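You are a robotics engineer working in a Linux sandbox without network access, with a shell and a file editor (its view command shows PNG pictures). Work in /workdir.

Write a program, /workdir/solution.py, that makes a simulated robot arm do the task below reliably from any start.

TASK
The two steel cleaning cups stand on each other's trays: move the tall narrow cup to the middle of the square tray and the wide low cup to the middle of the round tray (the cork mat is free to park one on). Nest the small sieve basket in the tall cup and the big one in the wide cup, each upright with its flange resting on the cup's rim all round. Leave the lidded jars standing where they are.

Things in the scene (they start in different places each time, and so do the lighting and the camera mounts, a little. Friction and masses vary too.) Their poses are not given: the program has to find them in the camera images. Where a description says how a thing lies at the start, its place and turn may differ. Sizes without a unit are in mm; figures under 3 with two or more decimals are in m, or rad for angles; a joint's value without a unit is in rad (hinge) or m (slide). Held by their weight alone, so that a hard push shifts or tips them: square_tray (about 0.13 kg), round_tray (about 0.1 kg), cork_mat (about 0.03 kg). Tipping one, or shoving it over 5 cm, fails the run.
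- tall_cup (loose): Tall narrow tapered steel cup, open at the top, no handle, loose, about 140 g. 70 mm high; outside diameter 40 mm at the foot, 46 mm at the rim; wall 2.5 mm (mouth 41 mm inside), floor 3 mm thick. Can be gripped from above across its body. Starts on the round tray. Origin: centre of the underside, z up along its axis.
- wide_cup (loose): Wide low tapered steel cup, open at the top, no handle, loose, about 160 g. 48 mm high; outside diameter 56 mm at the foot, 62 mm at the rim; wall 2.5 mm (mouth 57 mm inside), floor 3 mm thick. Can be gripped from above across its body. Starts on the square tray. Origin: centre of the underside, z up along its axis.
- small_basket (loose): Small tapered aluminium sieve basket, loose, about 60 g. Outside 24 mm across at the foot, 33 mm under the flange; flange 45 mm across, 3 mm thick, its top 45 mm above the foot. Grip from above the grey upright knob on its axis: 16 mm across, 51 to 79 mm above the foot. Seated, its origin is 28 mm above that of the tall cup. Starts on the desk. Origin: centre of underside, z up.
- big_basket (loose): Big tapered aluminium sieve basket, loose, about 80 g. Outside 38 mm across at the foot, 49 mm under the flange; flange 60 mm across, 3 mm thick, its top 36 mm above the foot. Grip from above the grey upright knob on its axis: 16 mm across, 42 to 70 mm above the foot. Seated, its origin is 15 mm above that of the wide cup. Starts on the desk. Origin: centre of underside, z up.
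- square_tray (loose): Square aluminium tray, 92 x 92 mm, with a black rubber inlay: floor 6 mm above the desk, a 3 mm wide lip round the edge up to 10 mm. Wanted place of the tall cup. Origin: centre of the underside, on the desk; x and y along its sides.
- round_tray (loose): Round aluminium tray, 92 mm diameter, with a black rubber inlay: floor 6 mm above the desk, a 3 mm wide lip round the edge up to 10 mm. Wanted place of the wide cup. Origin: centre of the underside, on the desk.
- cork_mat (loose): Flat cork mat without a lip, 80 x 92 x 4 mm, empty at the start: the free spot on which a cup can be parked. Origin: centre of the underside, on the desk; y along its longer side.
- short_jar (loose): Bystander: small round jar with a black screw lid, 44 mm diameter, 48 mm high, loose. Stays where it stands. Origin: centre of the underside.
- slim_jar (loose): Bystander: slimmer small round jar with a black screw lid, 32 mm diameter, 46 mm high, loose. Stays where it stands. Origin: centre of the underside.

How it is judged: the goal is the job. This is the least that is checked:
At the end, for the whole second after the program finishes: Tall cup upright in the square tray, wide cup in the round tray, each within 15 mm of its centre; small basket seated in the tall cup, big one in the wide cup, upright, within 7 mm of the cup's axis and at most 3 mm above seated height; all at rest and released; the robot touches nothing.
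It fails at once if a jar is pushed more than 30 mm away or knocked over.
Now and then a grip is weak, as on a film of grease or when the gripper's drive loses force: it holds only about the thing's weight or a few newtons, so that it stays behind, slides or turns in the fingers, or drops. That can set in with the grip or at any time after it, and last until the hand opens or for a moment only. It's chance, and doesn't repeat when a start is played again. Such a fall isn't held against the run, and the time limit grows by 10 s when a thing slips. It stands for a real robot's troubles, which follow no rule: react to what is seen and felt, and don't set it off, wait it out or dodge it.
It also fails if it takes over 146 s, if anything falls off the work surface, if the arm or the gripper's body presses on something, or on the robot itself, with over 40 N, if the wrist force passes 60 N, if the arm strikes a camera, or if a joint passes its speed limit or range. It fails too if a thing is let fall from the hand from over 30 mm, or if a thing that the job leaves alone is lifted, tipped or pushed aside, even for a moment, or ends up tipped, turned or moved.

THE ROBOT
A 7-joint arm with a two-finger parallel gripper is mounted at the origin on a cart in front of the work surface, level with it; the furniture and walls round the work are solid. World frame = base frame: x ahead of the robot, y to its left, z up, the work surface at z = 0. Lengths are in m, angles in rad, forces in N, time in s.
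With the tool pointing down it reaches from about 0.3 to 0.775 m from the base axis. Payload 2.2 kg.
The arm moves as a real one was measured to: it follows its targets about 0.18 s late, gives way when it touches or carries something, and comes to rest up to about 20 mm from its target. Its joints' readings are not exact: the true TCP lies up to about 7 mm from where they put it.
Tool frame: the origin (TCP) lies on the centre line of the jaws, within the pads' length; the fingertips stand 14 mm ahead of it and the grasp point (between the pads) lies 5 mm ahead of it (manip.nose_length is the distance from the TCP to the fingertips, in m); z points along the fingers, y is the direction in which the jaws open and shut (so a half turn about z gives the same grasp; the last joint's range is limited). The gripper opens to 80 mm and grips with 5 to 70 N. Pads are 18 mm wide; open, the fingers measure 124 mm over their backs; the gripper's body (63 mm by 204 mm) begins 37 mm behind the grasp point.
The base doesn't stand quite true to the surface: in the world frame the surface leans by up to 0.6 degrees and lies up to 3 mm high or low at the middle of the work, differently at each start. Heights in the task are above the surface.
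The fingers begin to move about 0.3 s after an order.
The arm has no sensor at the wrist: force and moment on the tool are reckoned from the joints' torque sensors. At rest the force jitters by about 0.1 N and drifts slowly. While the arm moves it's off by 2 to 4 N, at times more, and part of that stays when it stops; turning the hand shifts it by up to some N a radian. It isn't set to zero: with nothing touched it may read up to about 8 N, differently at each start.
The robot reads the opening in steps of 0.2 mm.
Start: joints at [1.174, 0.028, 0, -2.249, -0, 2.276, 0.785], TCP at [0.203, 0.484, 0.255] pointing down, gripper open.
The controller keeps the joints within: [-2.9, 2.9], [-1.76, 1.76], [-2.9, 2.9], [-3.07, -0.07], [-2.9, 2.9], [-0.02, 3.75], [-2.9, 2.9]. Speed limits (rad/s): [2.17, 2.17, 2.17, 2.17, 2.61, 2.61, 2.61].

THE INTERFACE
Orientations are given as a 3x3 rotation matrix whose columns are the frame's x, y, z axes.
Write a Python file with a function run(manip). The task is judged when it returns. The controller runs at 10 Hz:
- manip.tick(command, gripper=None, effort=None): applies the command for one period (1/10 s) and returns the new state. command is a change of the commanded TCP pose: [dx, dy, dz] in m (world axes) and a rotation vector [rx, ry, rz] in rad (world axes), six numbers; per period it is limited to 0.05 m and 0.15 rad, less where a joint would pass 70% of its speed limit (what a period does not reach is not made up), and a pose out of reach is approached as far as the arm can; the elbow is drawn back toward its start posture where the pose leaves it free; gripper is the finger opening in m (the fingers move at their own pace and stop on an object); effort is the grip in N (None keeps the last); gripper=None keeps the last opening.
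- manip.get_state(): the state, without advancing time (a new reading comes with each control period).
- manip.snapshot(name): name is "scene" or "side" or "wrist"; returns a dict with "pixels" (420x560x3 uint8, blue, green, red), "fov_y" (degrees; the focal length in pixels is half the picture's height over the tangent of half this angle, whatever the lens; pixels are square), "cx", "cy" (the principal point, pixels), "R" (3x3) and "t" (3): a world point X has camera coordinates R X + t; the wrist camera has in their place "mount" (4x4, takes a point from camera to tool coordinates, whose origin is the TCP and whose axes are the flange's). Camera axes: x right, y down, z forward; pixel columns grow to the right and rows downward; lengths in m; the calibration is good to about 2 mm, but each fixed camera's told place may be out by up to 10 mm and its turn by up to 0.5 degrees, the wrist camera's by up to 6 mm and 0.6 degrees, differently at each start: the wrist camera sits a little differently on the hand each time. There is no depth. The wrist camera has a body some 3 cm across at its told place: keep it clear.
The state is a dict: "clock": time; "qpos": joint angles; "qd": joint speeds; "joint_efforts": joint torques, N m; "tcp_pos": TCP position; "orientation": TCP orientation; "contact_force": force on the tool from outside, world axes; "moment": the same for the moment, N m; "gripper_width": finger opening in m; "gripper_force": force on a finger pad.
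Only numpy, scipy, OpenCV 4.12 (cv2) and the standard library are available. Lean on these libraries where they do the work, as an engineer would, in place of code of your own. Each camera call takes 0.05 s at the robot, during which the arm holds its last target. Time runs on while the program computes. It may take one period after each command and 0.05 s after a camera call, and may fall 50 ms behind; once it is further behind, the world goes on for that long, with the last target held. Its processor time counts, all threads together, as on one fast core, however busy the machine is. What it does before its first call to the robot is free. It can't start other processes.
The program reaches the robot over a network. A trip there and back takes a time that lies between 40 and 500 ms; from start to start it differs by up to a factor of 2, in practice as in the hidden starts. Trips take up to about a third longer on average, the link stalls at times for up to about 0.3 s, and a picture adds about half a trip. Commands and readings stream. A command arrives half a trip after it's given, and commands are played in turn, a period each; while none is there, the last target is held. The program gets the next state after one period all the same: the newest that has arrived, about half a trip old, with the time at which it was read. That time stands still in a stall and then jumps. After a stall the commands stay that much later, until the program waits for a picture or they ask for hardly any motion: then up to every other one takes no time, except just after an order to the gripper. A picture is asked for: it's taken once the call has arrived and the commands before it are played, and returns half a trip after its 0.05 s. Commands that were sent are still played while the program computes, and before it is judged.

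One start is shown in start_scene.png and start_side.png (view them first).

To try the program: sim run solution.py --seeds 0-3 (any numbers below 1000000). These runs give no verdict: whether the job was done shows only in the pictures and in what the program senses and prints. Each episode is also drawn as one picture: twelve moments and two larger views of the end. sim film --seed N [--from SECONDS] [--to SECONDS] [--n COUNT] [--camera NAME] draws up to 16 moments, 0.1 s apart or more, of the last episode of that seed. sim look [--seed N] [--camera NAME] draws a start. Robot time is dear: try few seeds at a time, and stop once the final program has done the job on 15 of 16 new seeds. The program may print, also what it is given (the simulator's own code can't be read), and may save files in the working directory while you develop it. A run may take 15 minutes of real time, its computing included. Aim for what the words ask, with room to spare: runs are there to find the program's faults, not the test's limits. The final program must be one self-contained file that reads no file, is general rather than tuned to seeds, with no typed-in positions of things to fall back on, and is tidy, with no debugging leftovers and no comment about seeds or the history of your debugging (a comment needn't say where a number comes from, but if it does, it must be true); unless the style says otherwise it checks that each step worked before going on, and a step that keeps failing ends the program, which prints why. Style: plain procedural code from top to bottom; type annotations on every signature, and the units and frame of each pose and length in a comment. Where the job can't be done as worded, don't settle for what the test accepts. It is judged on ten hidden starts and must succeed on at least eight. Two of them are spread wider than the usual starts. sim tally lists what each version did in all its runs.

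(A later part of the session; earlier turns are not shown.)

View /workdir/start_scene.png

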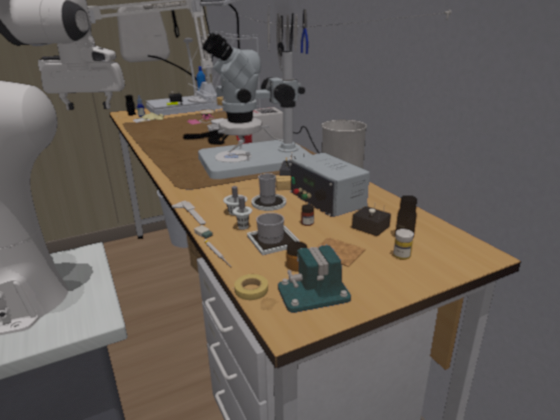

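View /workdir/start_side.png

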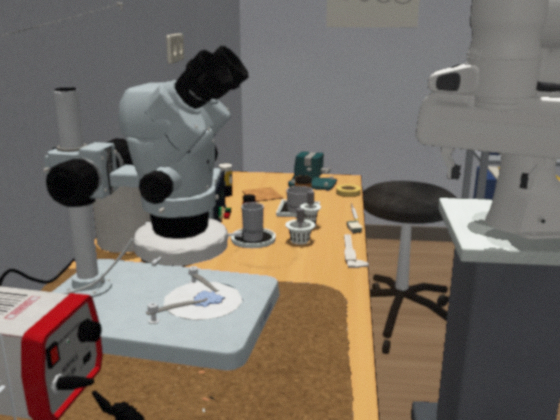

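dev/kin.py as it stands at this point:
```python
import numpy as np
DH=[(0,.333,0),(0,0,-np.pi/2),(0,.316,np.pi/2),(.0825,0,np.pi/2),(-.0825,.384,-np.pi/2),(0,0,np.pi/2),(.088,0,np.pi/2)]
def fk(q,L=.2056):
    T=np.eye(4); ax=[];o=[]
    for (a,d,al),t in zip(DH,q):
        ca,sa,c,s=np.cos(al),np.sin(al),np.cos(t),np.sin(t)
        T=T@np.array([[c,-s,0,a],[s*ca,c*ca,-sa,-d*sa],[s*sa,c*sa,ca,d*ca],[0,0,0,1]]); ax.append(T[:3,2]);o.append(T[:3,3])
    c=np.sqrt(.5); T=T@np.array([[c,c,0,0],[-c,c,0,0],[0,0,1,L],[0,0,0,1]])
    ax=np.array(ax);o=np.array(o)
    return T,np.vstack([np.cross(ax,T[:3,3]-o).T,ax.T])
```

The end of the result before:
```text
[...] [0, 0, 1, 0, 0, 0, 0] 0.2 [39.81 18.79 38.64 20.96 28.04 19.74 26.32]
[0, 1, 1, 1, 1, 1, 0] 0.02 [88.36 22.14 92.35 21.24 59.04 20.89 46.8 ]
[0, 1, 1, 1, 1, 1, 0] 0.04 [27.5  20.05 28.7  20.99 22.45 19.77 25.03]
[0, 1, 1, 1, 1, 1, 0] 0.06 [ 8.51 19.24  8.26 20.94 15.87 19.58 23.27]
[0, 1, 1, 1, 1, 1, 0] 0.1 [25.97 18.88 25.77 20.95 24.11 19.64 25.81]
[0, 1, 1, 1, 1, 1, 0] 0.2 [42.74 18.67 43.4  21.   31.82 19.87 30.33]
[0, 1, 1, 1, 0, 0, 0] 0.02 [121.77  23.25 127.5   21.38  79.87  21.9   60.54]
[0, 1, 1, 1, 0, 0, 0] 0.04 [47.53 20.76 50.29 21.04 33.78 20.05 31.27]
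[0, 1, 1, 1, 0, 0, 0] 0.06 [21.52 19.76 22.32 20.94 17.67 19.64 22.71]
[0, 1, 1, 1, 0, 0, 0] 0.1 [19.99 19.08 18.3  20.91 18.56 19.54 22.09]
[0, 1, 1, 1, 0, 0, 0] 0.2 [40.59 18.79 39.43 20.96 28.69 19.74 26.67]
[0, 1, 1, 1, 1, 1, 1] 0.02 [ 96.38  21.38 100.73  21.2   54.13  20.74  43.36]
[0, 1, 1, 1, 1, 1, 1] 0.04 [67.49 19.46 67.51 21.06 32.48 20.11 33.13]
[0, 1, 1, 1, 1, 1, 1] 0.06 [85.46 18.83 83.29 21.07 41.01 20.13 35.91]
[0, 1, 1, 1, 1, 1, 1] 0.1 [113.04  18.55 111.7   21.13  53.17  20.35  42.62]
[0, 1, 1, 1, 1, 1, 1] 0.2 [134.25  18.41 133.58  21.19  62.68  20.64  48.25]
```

```bash
cd /workdir; cat > dev/a3.py <<'E'
import pickle,numpy as np,sys
sys.path.insert(0,'dev');from kin import *
from scipy.spatial.transform import Rotation as Ro
from scipy.optimize import least_squares
np.set_printoptions(linewidth=200,suppress=True,precision=2)
logs=[pickle.load(open(f'data/r{k}.pkl','rb'))[0] for k in (1,2,3)]
def emu(log,gain,w):
    qs=log[0][2]['qpos'].copy();q=qs.copy();Q=[]
    for cp,cR,s in log:
        for it in range(3):
            T,J=fk(q);e=np.r_[cp-T[:3,3],Ro.from_matrix(cR@T[:3,:3].T).as_rotvec()];P=np.linalg.pinv(J)
            q=q+P@e+(gain*(np.eye(7)-P@J)@(w*(qs-q)) if it==0 else 0)
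        Q.append(q)
    return np.array(Q)
lag=2
D=[]
for log in logs:
    Qt=emu(log,.06,np.array([0,1,1,1,1,1,0]))
    t=np.array([s['clock'] for _,_,s in log]);Q=np.array([s['qpos'] for _,_,s in log])
    for i in range(70,len(log)-5):
        if not(.17<t[i+1]-t[i-1]<.23): continue
        v=(Q[i+1]-Q[i-1])/.2;a=(Q[i+1]+Q[i-1]-2*Q[i])/.01
        if np.abs(v).max()>.15 or np.abs(a).max()>.3: continue
        T,J=fk(Q[i]);D.append((J,T[:3,2],Qt[i-lag]-Q[i],v,np.linalg.svd(J)[2][-1]))
J0,Z,E,V,N=[np.array(x) for x in zip(*D)]
def res(p,show=False):
    J=J0.copy();J[:,:3]+=np.cross(J0[:,3:].transpose(0,2,1),-p[8]*Z[:,None,:]).transpose(0,2,1)
    Kx=np.r_[750,750,p[9]*750,p[7],p[7],p[7]];K=np.einsum('nai,a,naj->nij',J,Kx,J)+np.diag(p[:7]);out=[]
    u=np.einsum('nij,nj->ni',K,E);w=np.einsum('nij,nj->ni',K,V)
    for j in range(7):
        m=np.abs(V[:,j])>.005;A=np.c_[np.ones(m.sum()),np.sign(V[m,j]),w[m,j]];x=np.linalg.lstsq(A,u[m,j],rcond=None)[0];r=A@x-u[m,j];out.append(r/np.sqrt(K[m,j,j]))
        if show: print(j,m.sum(),x,np.std(r).round(2))
    return np.concatenate(out)
p0=np.array([40,30,50,25,35,25,10,15.,.0,1])
for off in (0,.1):
    p0[8]=off;print(np.std(res(p0,True)))
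r=least_squares(lambda p:np.r_[res(p),(p-p0)[:8]/p0[:8]*.1],p0,x_scale=np.abs(p0));print(r.x,np.std(res(r.x,True)))
E
python3 dev/a3.py
```

```text
0 359 [-0.55  0.34  0.24] 0.6
1 325 [-1.47  1.3   0.18] 0.5
2 432 [-1.04  0.44  0.24] 0.96
3 399 [0.89 1.81 0.14] 0.47
4 356 [0.07 0.82 0.21] 0.3
5 372 [0.06 0.42 0.35] 0.42
6 340 [-0.06  0.5   0.18] 0.09
0.038813644280025816
0 359 [-0.55  0.65  0.11] 0.66
1 325 [-1.43  1.69  0.21] 0.46
2 432 [-1.05  0.39  0.14] 0.65
3 399 [0.85 1.5  0.16] 0.31
4 356 [0.15 0.73 0.24] 0.3
5 372 [0.09 0.48 0.17] 0.17
6 340 [-0.06  0.5   0.18] 0.09
0.031861795482470805
0 359 [-0.68  0.29  0.16] 0.41
1 325 [-0.99  1.4   0.15] 0.28
2 432 [-0.88  0.07  0.2 ] 0.47
3 399 [0.52 1.17 0.16] 0.23
4 356 [0.07 0.32 0.2 ] 0.16
5 372 [0.03 0.57 0.15] 0.14
6 340 [-0.05  0.48  0.19] 0.09
[-15.28  34.64  19.12   6.38   9.57  24.27   7.25  18.47   0.13   0.62] 0.023954653204114173
```

```bash
cd /workdir; sed -i '/^p0=/,$d' dev/a3.py; cat >> dev/a3.py <<'E'
base=np.array([40,30,50,25,35,25,10,15.])
for kx in (250,400,750):
  for off in (.0986,.15,.2056):
    print(kx,off,np.std(res(np.r_[base*750/kx,off,1])))
p0=np.r_[base*750/400,.0986,1]
res(p0,True)
r=least_squares(lambda p:np.r_[res(np.r_[np.exp(p[:8])*p0[:8],p[8],1])/np.exp(p[:8].mean()/4),p[:8]*.1],np.r_[np.zeros(8),.1]);p=np.r_[np.exp(r.x[:8])*p0[:8],r.x[8],1];print(p,np.std(res(p,True)))
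# slow planar check
J=J0.copy();J[:,:3]+=np.cross(J0[:,3:].transpose(0,2,1),-p[8]*Z[:,None,:]).transpose(0,2,1)
K=np.einsum('nai,a,naj->nij',J,np.r_[750,750,750,p[7],p[7],p[7]],J)+np.diag(p[:7]);u=np.einsum('nij,nj->ni',K,E-.17*V)
import cv2
im=np.full((700,1750,3),255,np.uint8)
for j in range(7):
    cv2.line(im,(j*250,350),(j*250+250,350),(0,0,255))
    for n,(v,x) in enumerate(zip(V[:,j],u[:,j])): cv2.circle(im,(int(j*250+125+v*1200),int(350-x*80)),2,(int(255*n/len(V)),0,0),-1)
cv2.imwrite('m.png',im)
E
python3 dev/a3.py
```

View /workdir/m.png

```text
250 0.0986 0.051467339851114124
250 0.15 0.05166826954782439
250 0.2056 0.05465939744931308
400 0.0986 0.03982200356037041
400 0.15 0.040624831983176464
400 0.2056 0.045540143595023626
750 0.0986 0.03188618640170013
750 0.15 0.03347075918195855
750 0.2056 0.041042127611287046
0 359 [-0.48  1.05 -0.01] 0.86
1 325 [-1.59  2.3   0.15] 0.45
2 432 [-1.13  0.89  0.05] 0.95
3 399 [0.86 1.9  0.17] 0.36
4 356 [0.27 1.37 0.24] 0.57
5 372 [0.04 1.18 0.11] 0.23
6 340 [-0.11  0.94  0.18] 0.17
0 359 [-0.6   0.39  0.18] 0.46
1 325 [-1.75  2.97  0.16] 0.5
2 432 [-0.87  0.17  0.19] 0.46
3 399 [0.86 1.91 0.17] 0.36
4 356 [0.09 0.6  0.18] 0.25
5 372 [0.06 1.04 0.11] 0.21
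6 340 [-0.09  0.82  0.18] 0.14
[18.38 87.52 24.59 47.61 21.29 42.15 15.43 25.99  0.1   1.  ] 0.027194462366956187
```

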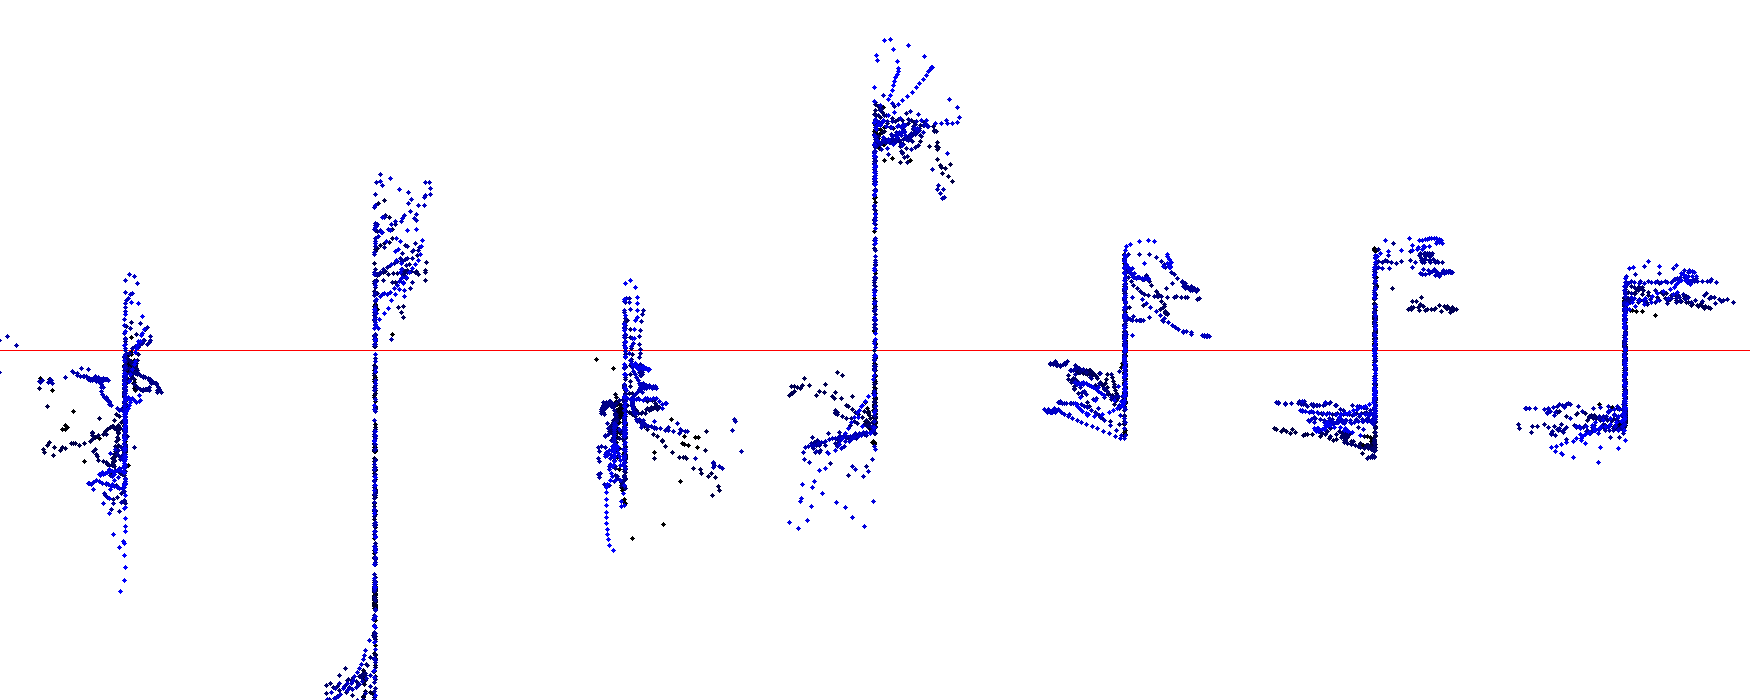

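```bash
cd /workdir; cat > dev/v3.py <<'E'
import pickle,cv2,numpy as np
R=[]
for k in (1,2,4,6,7,9):
    log,pics=pickle.load(open(f'data/r{k}.pkl','rb'))
    o=[]
    for i in (0,2):
        im=pics[i][1]['pixels'];im=(255*(im/255.)**.55).astype(np.uint8)
        o.append(cv2.resize(np.hstack([im[320:,20:140],im[320:,385:505]]),None,fx=3.3,fy=3,interpolation=cv2.INTER_NEAREST))
    R.append(np.hstack(o))
cv2.imwrite('m.png',np.vstack(R))
log,pics=pickle.load(open(f'data/r1.pkl','rb'))
o=[pics[5][1]['pixels'][240:420,80:260],pics[7][1]['pixels'][130:310,370:550],pics[3][1]['pixels'][210:390,240:420],pics[8][1]['pixels'][20:200,290:470],pics[1][1]['pixels'][10:190,230:410],pics[2][1]['pixels'][170:350,80:260]]
o=[cv2.resize(i,None,fx=3.5,fy=3.5,interpolation=cv2.INTER_NEAREST) for i in o]
cv2.imwrite('m2.png',np.vstack([np.hstack(o[:3]),np.hstack(o[3:])]))
E
python3 dev/v3.py
```

View /workdir/m.png

View /workdir/m2.png

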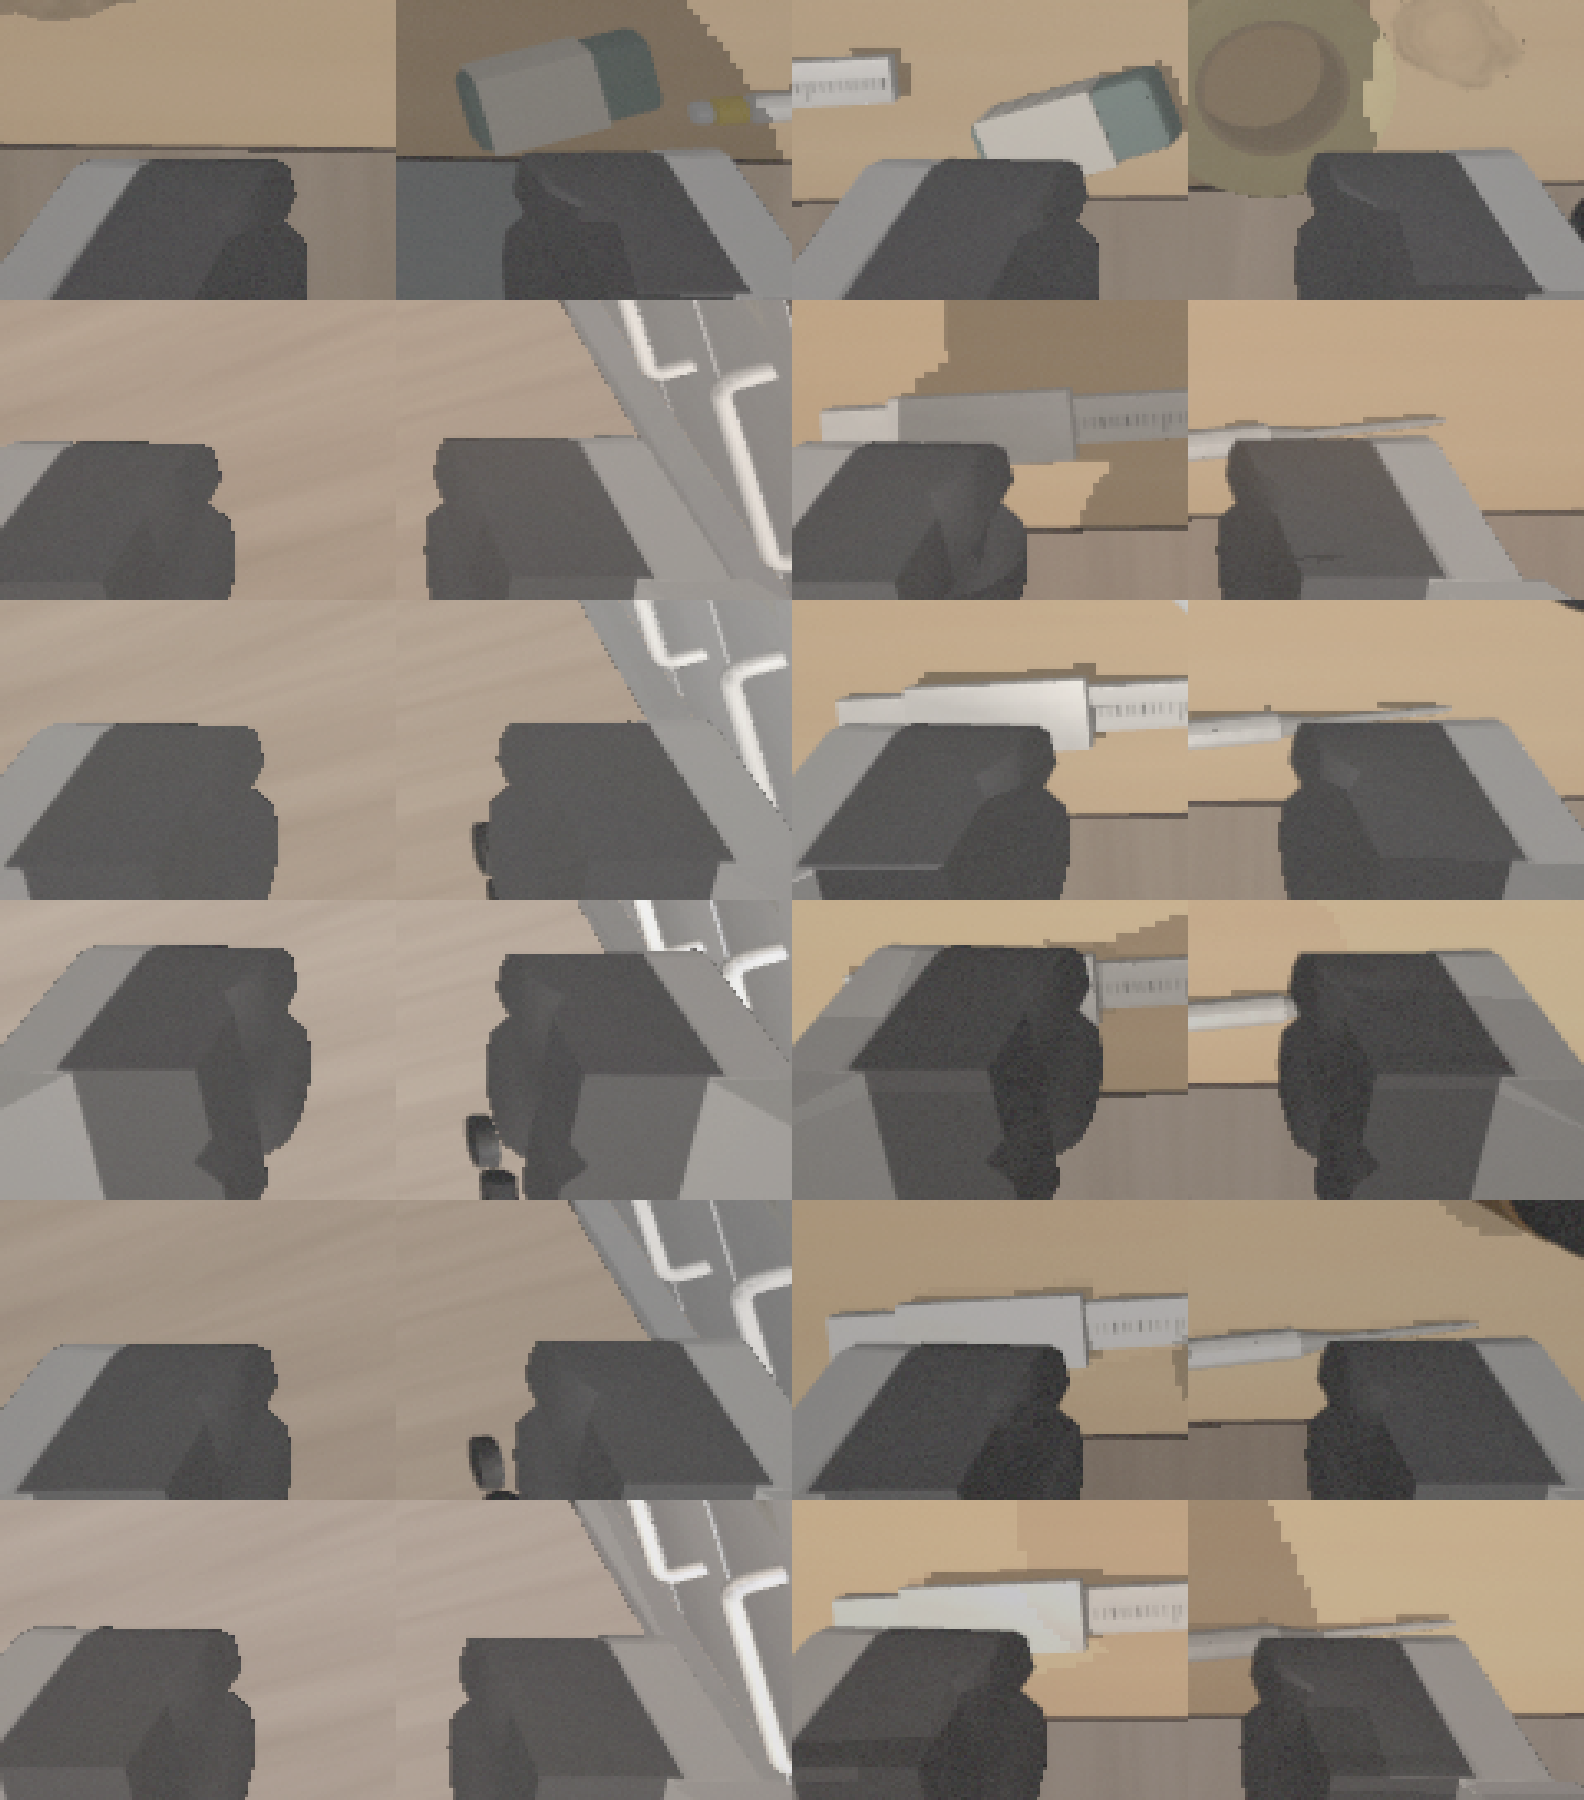

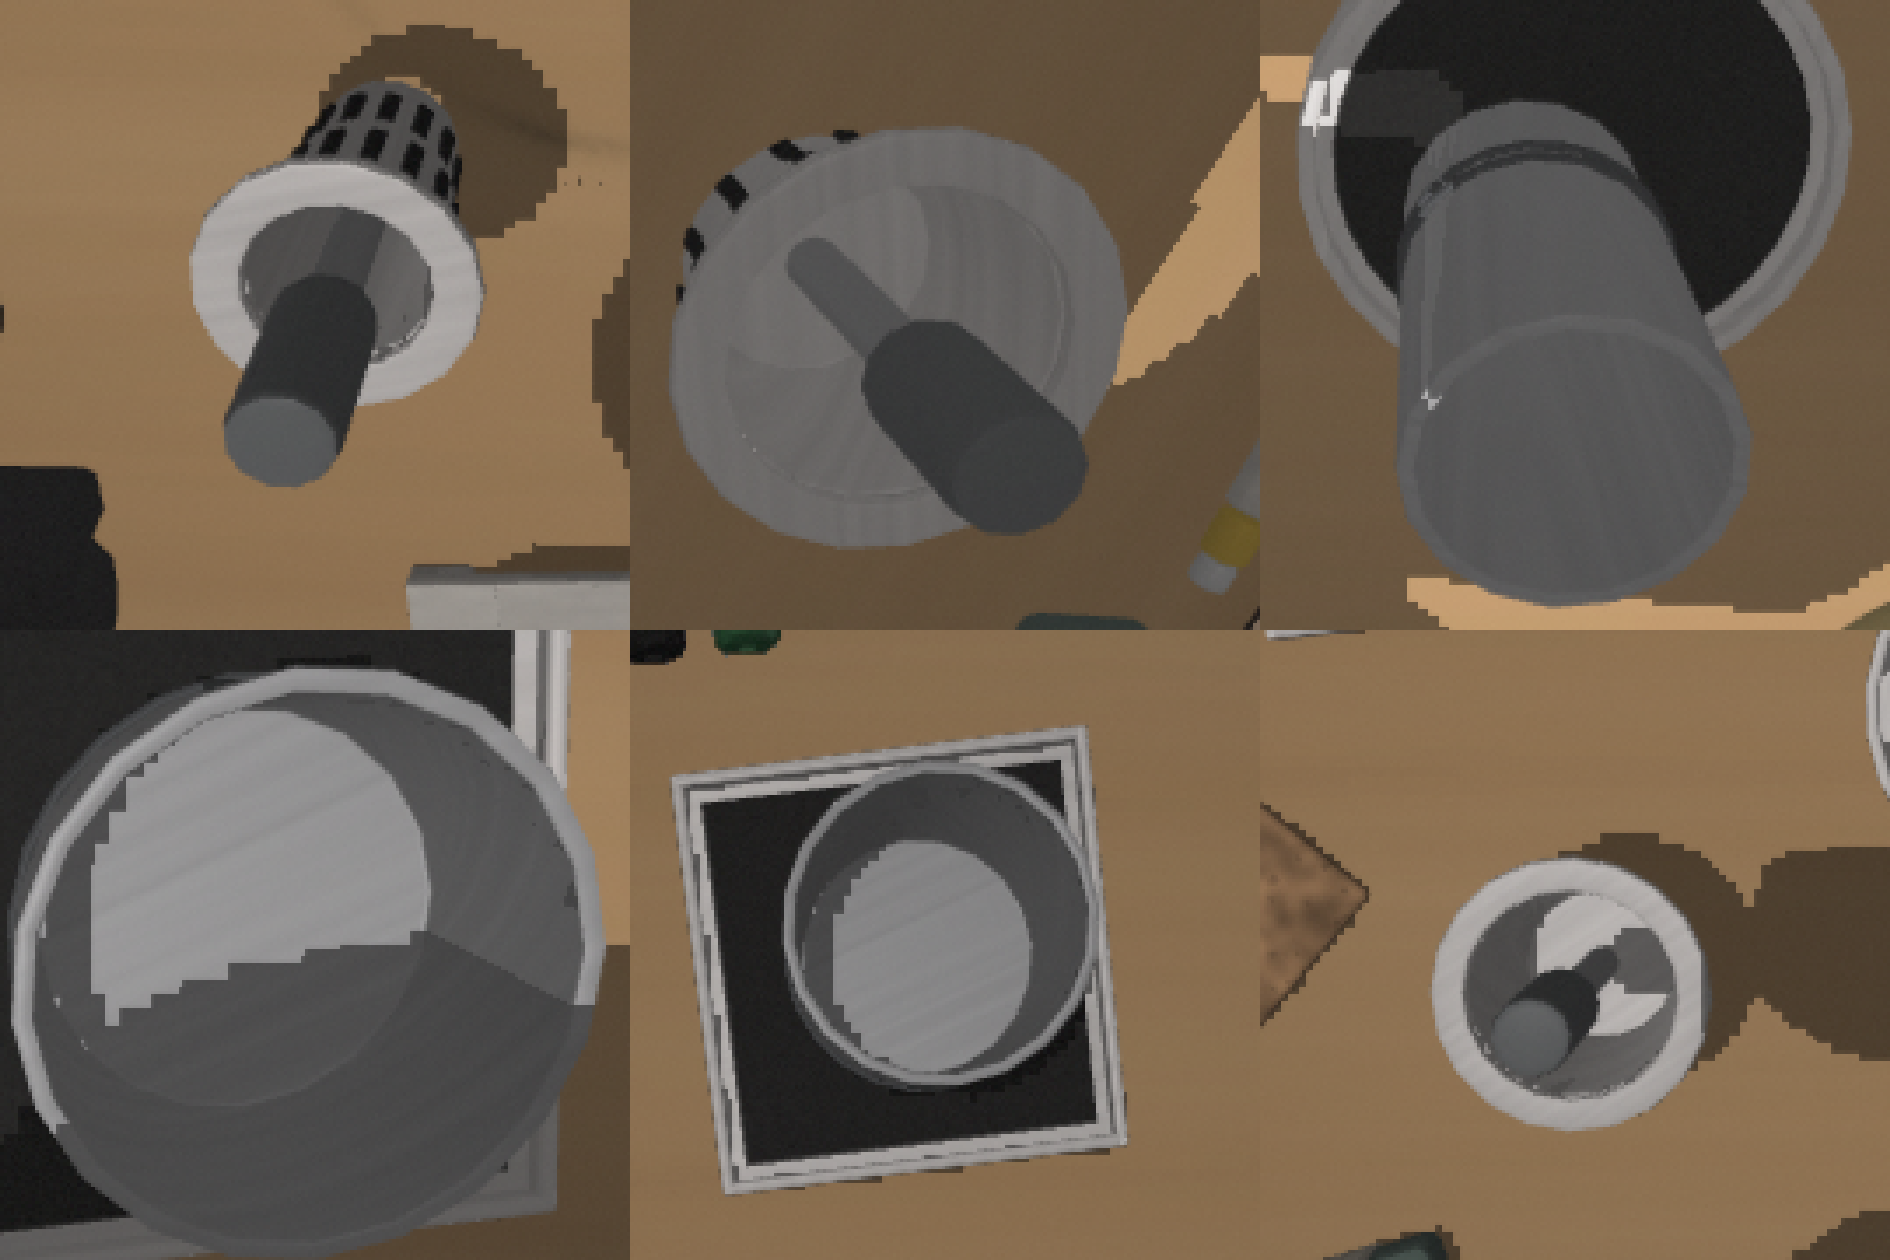

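```bash
cd /workdir; cat > dev/vis.py <<'E'
from dataclasses import dataclass, field
from typing import Any

import cv2
import numpy as np
from scipy.optimize import least_squares
from scipy.spatial.transform import Rotation

cv2.setNumThreads(1)
Array = np.ndarray
MM = 0.001

# Solids: stacked cones (lower radius, lower z, upper radius, upper z), mm, thing frame.
SOLIDS = {
    "tall_cup": [(20, 0, 23, 70)],
    "wide_cup": [(28, 0, 31, 48)],
    "small_basket": [(12, 0, 16.5, 42), (22.5, 42, 22.5, 45), (8, 51, 8, 79)],
    "big_basket": [(19, 0, 24.5, 33), (30, 33, 30, 36), (8, 42, 8, 70)],
    "short_jar": [(22, 0, 22, 48)],
    "slim_jar": [(16, 0, 16, 46)],
    "round_tray": [(46, 0, 46, 10)],
    "square_tray": [(62, 0, 62, 10)],
    "cork_mat": [(58, 0, 58, 4)],
}
# (radius, z, +1 if brighter inside, side: 0 all round, +1 facing the camera, -1 away)
RINGS = {
    "tall_cup": [(22.7, 70, 1, 0), (20.3, 70, -1, 0), (19.8, 0, 1, 1)],
    "wide_cup": [(30.6, 48, 1, 0), (28.2, 48, -1, 0), (27.7, 0, 1, 1)],
    "small_basket": [(22.3, 45, 1, 0), (14.8, 45, -1, 0), (7.9, 79, 1, 0)],
    "big_basket": [(29.7, 36, 1, 0), (22.8, 36, -1, 0), (7.9, 70, 1, 0)],
    "short_jar": [(22, 48, -1, 0)],
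    "slim_jar": [(16, 46, -1, 0)],
    "round_tray": [(45.8, 10, 1, 0), (40, 6.5, -1, 0)],
    "square_tray": [(46, 10, 1, 0), (40, 6.5, -1, 0)],
}
PAD_CORNER = np.array([8.0, 0.0, 13.6]) * MM


@dataclass
class View:
    pixels: Array
    lens: Array
    camera: Array
    tool: Array
    hand: Array
    metal: Array
    red: Array


def make_pose(position, rotation=np.eye(3)):
    pose = np.eye(4)
    pose[:3, :3], pose[:3, 3] = rotation, position
    return pose


def transform(pose, points):
    return points @ pose[:3, :3].T + pose[:3, 3]


def lens_matrix(shot):
    focal = shot["pixels"].shape[0] / 2 / np.tan(np.radians(shot["fov_y"]) / 2)
    return np.array([[focal, 0, shot["cx"]], [0, focal, shot["cy"]], [0, 0, 1]])


def project(lens, camera, points):
    rays = (points - camera[:3, 3]) @ camera[:3, :3] @ lens.T
    return rays[..., :2] / np.maximum(rays[..., 2:], 0.01)


def pad_corners(shots):
    zoom, first_row = 4, 290
    red = np.max([shot["pixels"][first_row:, :, 2] for shot in shots], axis=0)
    red = cv2.resize(red, None, fx=zoom, fy=zoom, interpolation=cv2.INTER_LINEAR)
    corners = []
    for half, flipped in ((red[:, :170 * zoom], False), (red[:, ::-1][:, :200 * zoom], True)):
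        level = 0.5 * (np.percentile(half, 3) + np.median(half))
        dark = cv2.morphologyEx((half < level).astype(np.uint8), cv2.MORPH_OPEN, np.ones((9, 9)))
        _, labels, stats, _ = cv2.connectedComponentsWithStats(dark)
        pad = labels == 1 + np.argmax(stats[1:, cv2.CC_STAT_AREA])
        top = np.argmax(pad.sum(axis=1) > 12 * zoom)
        inner = np.nonzero(pad[top + 4 * zoom:top + 14 * zoom].any(axis=0))[0].max() + 1
        top = np.median(np.argmax(pad[:, inner - 24 * zoom:inner - 8 * zoom], axis=0))
        column = red.shape[1] - inner if flipped else inner
        corners.append([column / zoom - 0.5, top / zoom - 0.5 + first_row])
    return np.array(corners)


def calibrate_mount(shots, opening):
    seen = pad_corners(shots)
    corners = PAD_CORNER + np.outer([-1, 1], [0, opening / 2, 0])
    told, lens = shots[0]["mount"], lens_matrix(shots[0])

    def moved(change):
        return told @ make_pose(change[:3], Rotation.from_rotvec(change[3:]).as_matrix())

    def misfit(change):
        error = project(lens, moved(change), corners) - seen
        return np.r_[error.ravel() / 0.4, change[:3] / (4 * MM), change[3:] / 0.005]

    return moved(least_squares(misfit, np.zeros(6), x_scale=MM).x)


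def fill_hull(mask, outline):
    cv2.fillConvexPoly(mask, cv2.convexHull(np.round(outline).astype(np.int32)), 1)


def make_view(shot, state, mount):
    pixels, lens = shot["pixels"], lens_matrix(shot)
    tool = make_pose(state["tcp_pos"], state["orientation"])
    hand = np.zeros(pixels.shape[:2], np.uint8)
    for side in (-1, 1):
        finger = [(x, side * (state["gripper_width"] / MM / 2 + y), z)
                  for x in (-10, 10) for y, z in ((-1, 14), (14, 14), (-1, -20), (26, -20))]
        fill_hull(hand, project(lens, mount, np.array(finger) * MM))
    light = np.log(pixels.astype(np.float32) + 8)
    metal = light[..., 0] + 1.5 * cv2.GaussianBlur(light[..., 0] - light[..., 2], (0, 0), 0.6)
    return View(pixels, lens, tool @ mount, tool, hand, metal, light[..., 2].copy())


def shade(view, name):
    return view.red if name.endswith("jar") else view.metal


def circle(radius, z, count=48):
    angle = np.arange(count) * 2 * np.pi / count
    return np.c_[radius * np.cos(angle), radius * np.sin(angle), np.full(count, z)] * MM


def silhouette(view, pose, cones):
    mask = np.zeros_like(view.hand)
    for r0, z0, r1, z1 in cones:
        points = np.vstack([circle(r0 + 1, z0, 24), circle(r1 + 1, z1, 24)])
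        fill_hull(mask, project(view.lens, view.camera, transform(pose, points)))
    return mask


def ring_points(name, radius, z):
    if name == "square_tray":
        side = np.c_[np.full(16, radius), np.linspace(-0.9, 0.9, 16) * radius, np.full(16, z)] * MM
        turns = Rotation.from_euler("z", np.arange(4)[:, None] * np.pi / 2).as_matrix()
        return np.vstack([side @ turn.T for turn in turns]), np.repeat(turns[:, :, 0], 16, axis=0)
    count = int(np.clip(3 * radius, 24, 72))
    return circle(radius, z, count), circle(1 / MM, 0, count)


def lookup(image, places, outside=0):
    places = places.astype(np.float32)
    return cv2.remap(image, places[..., 0], places[..., 1], cv2.INTER_LINEAR, borderValue=outside)


def visible_edges(view, name, pose, hidden):
    eye = transform(np.linalg.inv(pose), view.camera[:3, 3])
    points, normals = [], []
    for radius, z, sign, side in RINGS[name]:
        ring, outward = ring_points(name, radius, z)
        at = project(view.lens, view.camera, transform(pose, ring))
        along = project(view.lens, view.camera, transform(pose, ring + MM * np.cross([0, 0, 1], outward))) - at
        normal = sign * np.c_[along[:, 1], -along[:, 0]] / np.linalg.norm(along, axis=1)[:, None]
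        above = [cone for cone in SOLIDS[name] if cone[1] > z]
        keep = lookup(hidden | silhouette(view, pose, above), at[None], 1)[0] == 0
        if side:
            sight = eye - ring
            keep &= side * np.sum(outward * sight, axis=1) > 0.12 * sight[:, 2]
        points.append(ring[keep])
        normals.append(normal[keep])
    return np.vstack(points), np.vstack(normals)


def edge_field(image, blur):
    smooth = cv2.GaussianBlur(image, (0, 0), blur)
    slope = np.dstack([cv2.Sobel(smooth, cv2.CV_32F, 1, 0), cv2.Sobel(smooth, cv2.CV_32F, 0, 1)]) / 8
    return slope / (cv2.magnitude(slope[..., 0], slope[..., 1])[..., None] + 0.03 / blur)


def nudged(pose, change):
    return make_pose(pose[:3, 3] + change[:3], Rotation.from_rotvec(change[3:]).as_matrix() @ pose[:3, :3])


def search(view, name, guesses, reach, hidden):
    field = edge_field(shade(view, name), 1.5)
    step = max(1.5 * np.linalg.norm(view.camera[:3, 3] - guesses[0][:3, 3]) / view.lens[0, 0], reach / 20)
    span = np.arange(-reach, reach + step / 2, step)
    shifts = np.stack(np.meshgrid(span, span, [0.0]), axis=-1).reshape(-1, 1, 3)
    best, best_score = guesses[0], -np.inf
    for guess in guesses:
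        points, normals = visible_edges(view, name, guess, hidden)
        if len(points) < 20:
            continue
        at = project(view.lens, view.camera, transform(guess, points[::2]) + shifts)
        scores = np.einsum("spk,pk->s", lookup(field, at), normals[::2]) / at.shape[1]
        if scores.max() > best_score:
            best, best_score = make_pose(guess[:3, 3] + shifts[scores.argmax(), 0], guess[:3, :3]), scores.max()
    return best


def refine(view, name, pose, height, slack, hidden, debug=None):
    image = cv2.GaussianBlur(shade(view, name), (0, 0), 0.7)
    start, support = pose, 0.0
    for window in (4.0, 3.0, 2.0, 2.0):
        points, normals = visible_edges(view, name, pose, hidden)
        if len(points) < 20:
            return pose, 0.0
        at = project(view.lens, view.camera, transform(pose, points))
        steps = np.arange(-window - 0.5, window + 0.6, 0.25)
        sideways = normals[:, None, ::-1] * [1, -1]
        lines = at[:, None] + steps[:, None] * normals[:, None]
        profile = np.mean([lookup(image, lines + k * sideways) for k in (-1.5, 0, 1.5)], axis=0)
        slope = profile[:, 4:] - profile[:, :-4]
        peak = slope.argmax(axis=1)
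        offset = steps[2:-2][peak]
        found = (slope.max(axis=1) > 0.012) & (np.abs(offset) < window - 0.1)
        if found.sum() < 15:
            return pose, 0.0
        edges = (at + offset[:, None] * normals)[found]

        def misfit(change):
            trial = nudged(pose, change)
            gap = np.sum((project(view.lens, view.camera, transform(trial, points[found])) - edges) * normals[found], axis=1)
            turn = Rotation.from_matrix(trial[:3, :3] @ start[:3, :3].T).as_rotvec()
            scale = window / 3
            return np.r_[np.arcsinh(gap / scale), (trial[2, 3] - height) / slack[0], turn / slack[[1, 1, 2]]]

        result = least_squares(misfit, np.zeros(6), x_scale=[MM] * 3 + [0.02] * 3, max_nfev=6, ftol=1e-3)
        pose = nudged(pose, result.x)
        support = np.sum(np.abs(result.fun[:-4]) < 1.4) / len(points)
    if debug is not None:
        debug.append((points, found, edges, normals))
    return pose, support


CELL = 1.25 * MM
AREA = np.array([[0.36, -0.26], [0.72, 0.41]])
GRID = np.stack(np.meshgrid(*[np.arange(a, b, CELL) for a, b in AREA.T], indexing="ij"), axis=-1)


def rectify(view, image, z):
    plane = np.array([[0, CELL, AREA[0, 0]], [CELL, 0, AREA[0, 1]], [0, 0, z], [0, 0, 1]])
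    warp = view.lens @ (np.linalg.inv(view.camera) @ plane)[:3]
    size = GRID.shape[1::-1]
    flags = cv2.INTER_LINEAR | cv2.WARP_INVERSE_MAP
    seen = cv2.warpPerspective(1 - view.hand, warp, size, flags=flags).astype(np.float32)
    return cv2.warpPerspective(image, warp, size, flags=flags, borderMode=cv2.BORDER_REPLICATE), seen


def ring_votes(views, name, base):
    total, weights = 0.0, 1e-3
    for view in views:
        votes, cover = [], []
        for radius, z, sign, side in RINGS[name]:
            if side:
                continue
            flat, seen = rectify(view, shade(view, name), base + z * MM)
            field = edge_field(flat, 0.7) * seen[..., None]
            half = int(radius * MM / CELL) + 3
            rows, columns = np.mgrid[-half:half + 1, -half:half + 1].astype(np.float32)
            distance = np.hypot(rows, columns) + 1e-6
            band = np.exp(-2 * (distance - radius * MM / CELL) ** 2)
            band /= band.sum()
            votes.append(-sign * (cv2.filter2D(field[..., 0], -1, band * columns / distance)
                                  + cv2.filter2D(field[..., 1], -1, band * rows / distance)))
            cover.append(cv2.blur(seen, (2 * half, 2 * half)))
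        weight = np.min(cover, axis=0) ** 4
        total = total + weight * cv2.dilate(np.mean(votes, axis=0), np.ones((5, 5)))
        weights = weights + weight
    return total / np.maximum(weights, 0.8)


def cork_votes(views):
    total, weights = 0.0, 1e-3
    for view in views:
        grain = np.abs(cv2.GaussianBlur(view.red, (0, 0), 1) - cv2.GaussianBlur(view.red, (0, 0), 2.5))
        grain = cv2.medianBlur(np.clip(grain * 2000, 0, 255).astype(np.uint8), 13)
        orange = view.pixels[..., 2] > 1.35 * view.pixels[..., 0]
        flat, seen = rectify(view, np.clip((grain.astype(np.float32) - 10) / 15, 0, 1) * orange, 4 * MM)
        total, weights = total + flat * seen, weights + seen
    return total / weights
E
cat > dev/t1.py <<'E'
import pickle,sys,time;sys.path.insert(0,'dev')
from vis import *
np.set_printoptions(linewidth=200,suppress=True,precision=2)
out=[]
for k in range(2,10):
    log,pics=pickle.load(open(f'data/r{k}.pkl','rb'))
    shots=[p[1] for p in pics[:4]];m=calibrate_mount(shots,pics[0][3]['gripper_width'])
    print(k,pad_corners(shots).ravel(),(m-shots[0]['mount'])[:3,3]*1000)
    views=[make_view(p[1],p[3],m) for p in pics[1:4]];t=time.process_time()
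    for name in RINGS:
        if name=='square_tray': continue
        v=ring_votes(views,name,.006 if 'cup' in name else 0);v=cv2.GaussianBlur(v,(0,0),1);r=[]
        for _ in range(3):
            i=np.unravel_index(v.argmax(),v.shape);r.append(f'{GRID[i]*1000} {v[i]:.2f}');cv2.circle(v,i[::-1],20,0,-1)
        print('  ',name,r)
    out.append(cork_votes(views));print(time.process_time()-t)
cv2.imwrite('m.png',np.vstack([np.hstack(out[:4]),np.hstack(out[4:])])*255)
E
python3 dev/t1.py
```

View /workdir/m.png

```text
2 [ 86.25 367.5  395.75 365.5 ] [ 5.18  4.52 -0.32]
   tall_cup ['[585.   148.75] 0.64', '[ 510.  -212.5] 0.17', '[508.75 -88.75] 0.16']
   wide_cup ['[501.25 -93.75] 0.58', '[587.5  148.75] 0.14', '[582.5    6.25] 0.14']
   small_basket ['[480.   171.25] 0.60', '[462.5   71.25] 0.30', '[ 526.25 -192.5 ] 0.27']
   big_basket ['[453.75  75.  ] 0.60', '[ 503.75 -230.  ] 0.23', '[ 455. -205.] 0.22']
   short_jar ['[590.     6.25] 0.82', '[456.25  76.25] 0.55', '[620. -60.] 0.46']
   slim_jar ['[626.25 -62.5 ] 0.75', '[480.   171.25] 0.63', '[452.5  82.5] 0.40']
   round_tray ['[577.5  151.25] 0.69', '[503.75 -87.5 ] 0.26', '[ 502.5 -112.5] 0.18']
1.591779958
3 [107.75 368.5  411.5  370.75] [ 7.47 -0.07 -1.69]
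   tall_cup ['[486.25 256.25] 0.71', '[522.5  178.75] 0.21', '[ 507.5 -232.5] 0.17']
   wide_cup ['[588.75   5.  ] 0.55', '[487.5  266.25] 0.22', '[ 457.5 -150. ] 0.15']
   small_basket ['[480.   106.25] 0.63', '[520.   178.75] 0.31', '[406.25 221.25] 0.25']
   big_basket ['[526.25 172.5 ] 0.71', '[483.75 261.25] 0.29', '[571.25  32.5 ] 0.22']
   short_jar ['[ 600.   -143.75] 0.90', '[526.25 172.5 ] 0.72', '[483.75 261.25] 0.52']
   slim_jar ['[ 597.5 -237.5] 0.84', '[480.   106.25] 0.66', '[ 396.25 -163.75] 0.52']
   round_tray ['[483.75 260.  ] 0.79', '[580. -15.] 0.20', '[ 456.25 -260.  ] 0.19']
1.5573530020000002
4 [ 99.25 361.25 415.25 360.25] [2.23 0.32 1.09]
   tall_cup ['[511.25  80.  ] 0.62', '[447.5  148.75] 0.19', '[ 511.25 -201.25] 0.18']
   wide_cup ['[591.25 -58.75] 0.48', '[506.25  81.25] 0.14', '[365. -75.] 0.12']
   small_basket ['[482.5 -47.5] 0.54', '[435.   151.25] 0.30', '[558.75 -61.25] 0.25']
   big_basket ['[438.75 156.25] 0.44', '[372.5 210. ] 0.23', '[375.   108.75] 0.22']
   short_jar ['[ 437.5 -100. ] 0.85', '[466.25 295.  ] 0.47', '[ 516.25 -210.  ] 0.44']
   slim_jar ['[ 506.25 -141.25] 0.86', '[482.5 -47.5] 0.53', '[ 508.75 -218.75] 0.51']
   round_tray ['[511.25  75.  ] 0.76', '[588.75 -61.25] 0.18', '[563.75 -56.25] 0.17']
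1.9926229740000005
5 [108.5  343.   406.75 341.5 ] [ 2.22  0.48 -6.13]
   tall_cup ['[526.25 225.  ] 0.64', '[360.  -22.5] 0.20', '[472.5  -13.75] 0.18']
   wide_cup ['[462.5 -15. ] 0.48', '[523.75 228.75] 0.14', '[511.25 206.25] 0.13']
   small_basket ['[548.75 -15.  ] 0.60', '[ 526.25 -192.5 ] 0.30', '[550.   106.25] 0.30']
   big_basket ['[547.5  113.75] 0.67', '[530. 225.] 0.26', '[367.5 202.5] 0.25']
   short_jar ['[ 440. -115.] 0.83', '[546.25 113.75] 0.66', '[528.75 225.  ] 0.46']
   slim_jar ['[ 540.   -153.75] 0.81', '[548.75 -13.75] 0.69', '[ 435.   -121.25] 0.45']
   round_tray ['[517.5  213.75] 0.77', '[456.25 -17.5 ] 0.17', '[ 452.5 -260. ] 0.16']
2.6383251569999997
6 [109.5  335.5  414.75 337.5 ] [-0.88 -0.74 -4.4 ]
   tall_cup ['[503.75 -77.5 ] 0.72', '[ 595.  -202.5] 0.22', '[ 508.75 -210.  ] 0.19']
   wide_cup ['[505.   211.25] 0.64', '[502.5  -83.75] 0.19', '[ 592.5 -142.5] 0.17']
   small_basket ['[482.5  118.75] 0.59', '[448.75  32.5 ] 0.31', '[ 526.25 -190.  ] 0.26']
   big_basket ['[455.    33.75] 0.59', '[502.5 -97.5] 0.27', '[486.25 186.25] 0.23']
   short_jar ['[ 595. -150.] 0.90', '[457.5   33.75] 0.54', '[502.5  -93.75] 0.52']
   slim_jar ['[ 607.5  -216.25] 0.87', '[482.5  118.75] 0.61', '[ 510. -220.] 0.51']
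   round_tray ['[492.5 -85. ] 0.77', '[505.   208.75] 0.25', '[498.75 183.75] 0.20']
2.186034253999999
7 [103.5  367.5  423.75 366.25] [ 2.61 -1.3   2.86]
   tall_cup ['[511.25 -42.5 ] 0.68', '[520.   121.25] 0.19', '[ 508.75 -211.25] 0.18']
   wide_cup ['[568.75 263.75] 0.47', '[507.5 -45. ] 0.19', '[428.75 -90.  ] 0.14']
   small_basket ['[441.25 152.5 ] 0.62', '[523.75 120.  ] 0.29', '[410. 150.] 0.28']
   big_basket ['[517.5  126.25] 0.73', '[510. -60.] 0.27', '[573.75 258.75] 0.22']
   short_jar ['[427.5 -97.5] 0.87', '[517.5 127.5] 0.73', '[622.5 -57.5] 0.49']
   slim_jar ['[628.75 -60.  ] 0.85', '[442.5 152.5] 0.61', '[ 508.75 -221.25] 0.49']
   round_tray ['[513.75 -40.  ] 0.78', '[566.25 265.  ] 0.20', '[ 486.25 -247.5 ] 0.17']
1.7275446169999995
8 [ 93.5  360.25 405.75 359.  ] [ 2.87  2.28 -0.11]
   tall_cup ['[ 598.75 -131.25] 0.57', '[ 511.25 -205.  ] 0.18', '[ 570.   -121.25] 0.18']
   wide_cup ['[555. 125.] 0.37', '[ 582.5 -120. ] 0.15', '[593.75   3.75] 0.13']
   small_basket ['[486.25 210.  ] 0.69', '[431.25  77.5 ] 0.28', '[396.25  -3.75] 0.25']
   big_basket ['[435.   72.5] 0.53', '[ 577.5 -127.5] 0.25', '[528.75 145.  ] 0.24']
   short_jar ['[598.75   6.25] 0.90', '[ 607.5 -137.5] 0.58', '[438.75  72.5 ] 0.55']
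   slim_jar ['[ 450.   -121.25] 0.85', '[487.5  208.75] 0.65', '[ 615.  -142.5] 0.50']
   round_tray ['[ 601.25 -132.5 ] 0.71', '[ 453.75 -260.  ] 0.18', '[ 486.25 -248.75] 0.15']
2.052369373000001
9 [ 92.5  362.75 403.5  365.25] [ 4.26  2.76 -0.01]
   tall_cup ['[526.25 215.  ] 0.74', '[ 512.5  -203.75] 0.19', '[463.75 152.5 ] 0.18']
   wide_cup ['[ 570. -115.] 0.50', '[531.25 220.  ] 0.19', '[ 457.5 -225. ] 0.13']
   small_basket ['[481.25 -48.75] 0.62', '[457.5  151.25] 0.29', '[ 526.25 -191.25] 0.26']
   big_basket ['[457.5 142.5] 0.57', '[487.5 -52.5] 0.24', '[372.5  97.5] 0.23']
   short_jar ['[592.5  -11.25] 0.90', '[460.  142.5] 0.64', '[ 516.25 -211.25] 0.47']
   slim_jar ['[ 450.  -137.5] 0.86', '[481.25 -48.75] 0.65', '[ 508.75 -221.25] 0.52']
   round_tray ['[535.   208.75] 0.80', '[ 568.75 -116.25] 0.22', '[571.25 -87.5 ] 0.18']
1.9179497810000008
[ WARN:0@17.097] global loadsave.cpp:1063 imwrite_ Unsupported depth image for selected encoder is fallbacked to CV_8U.
```

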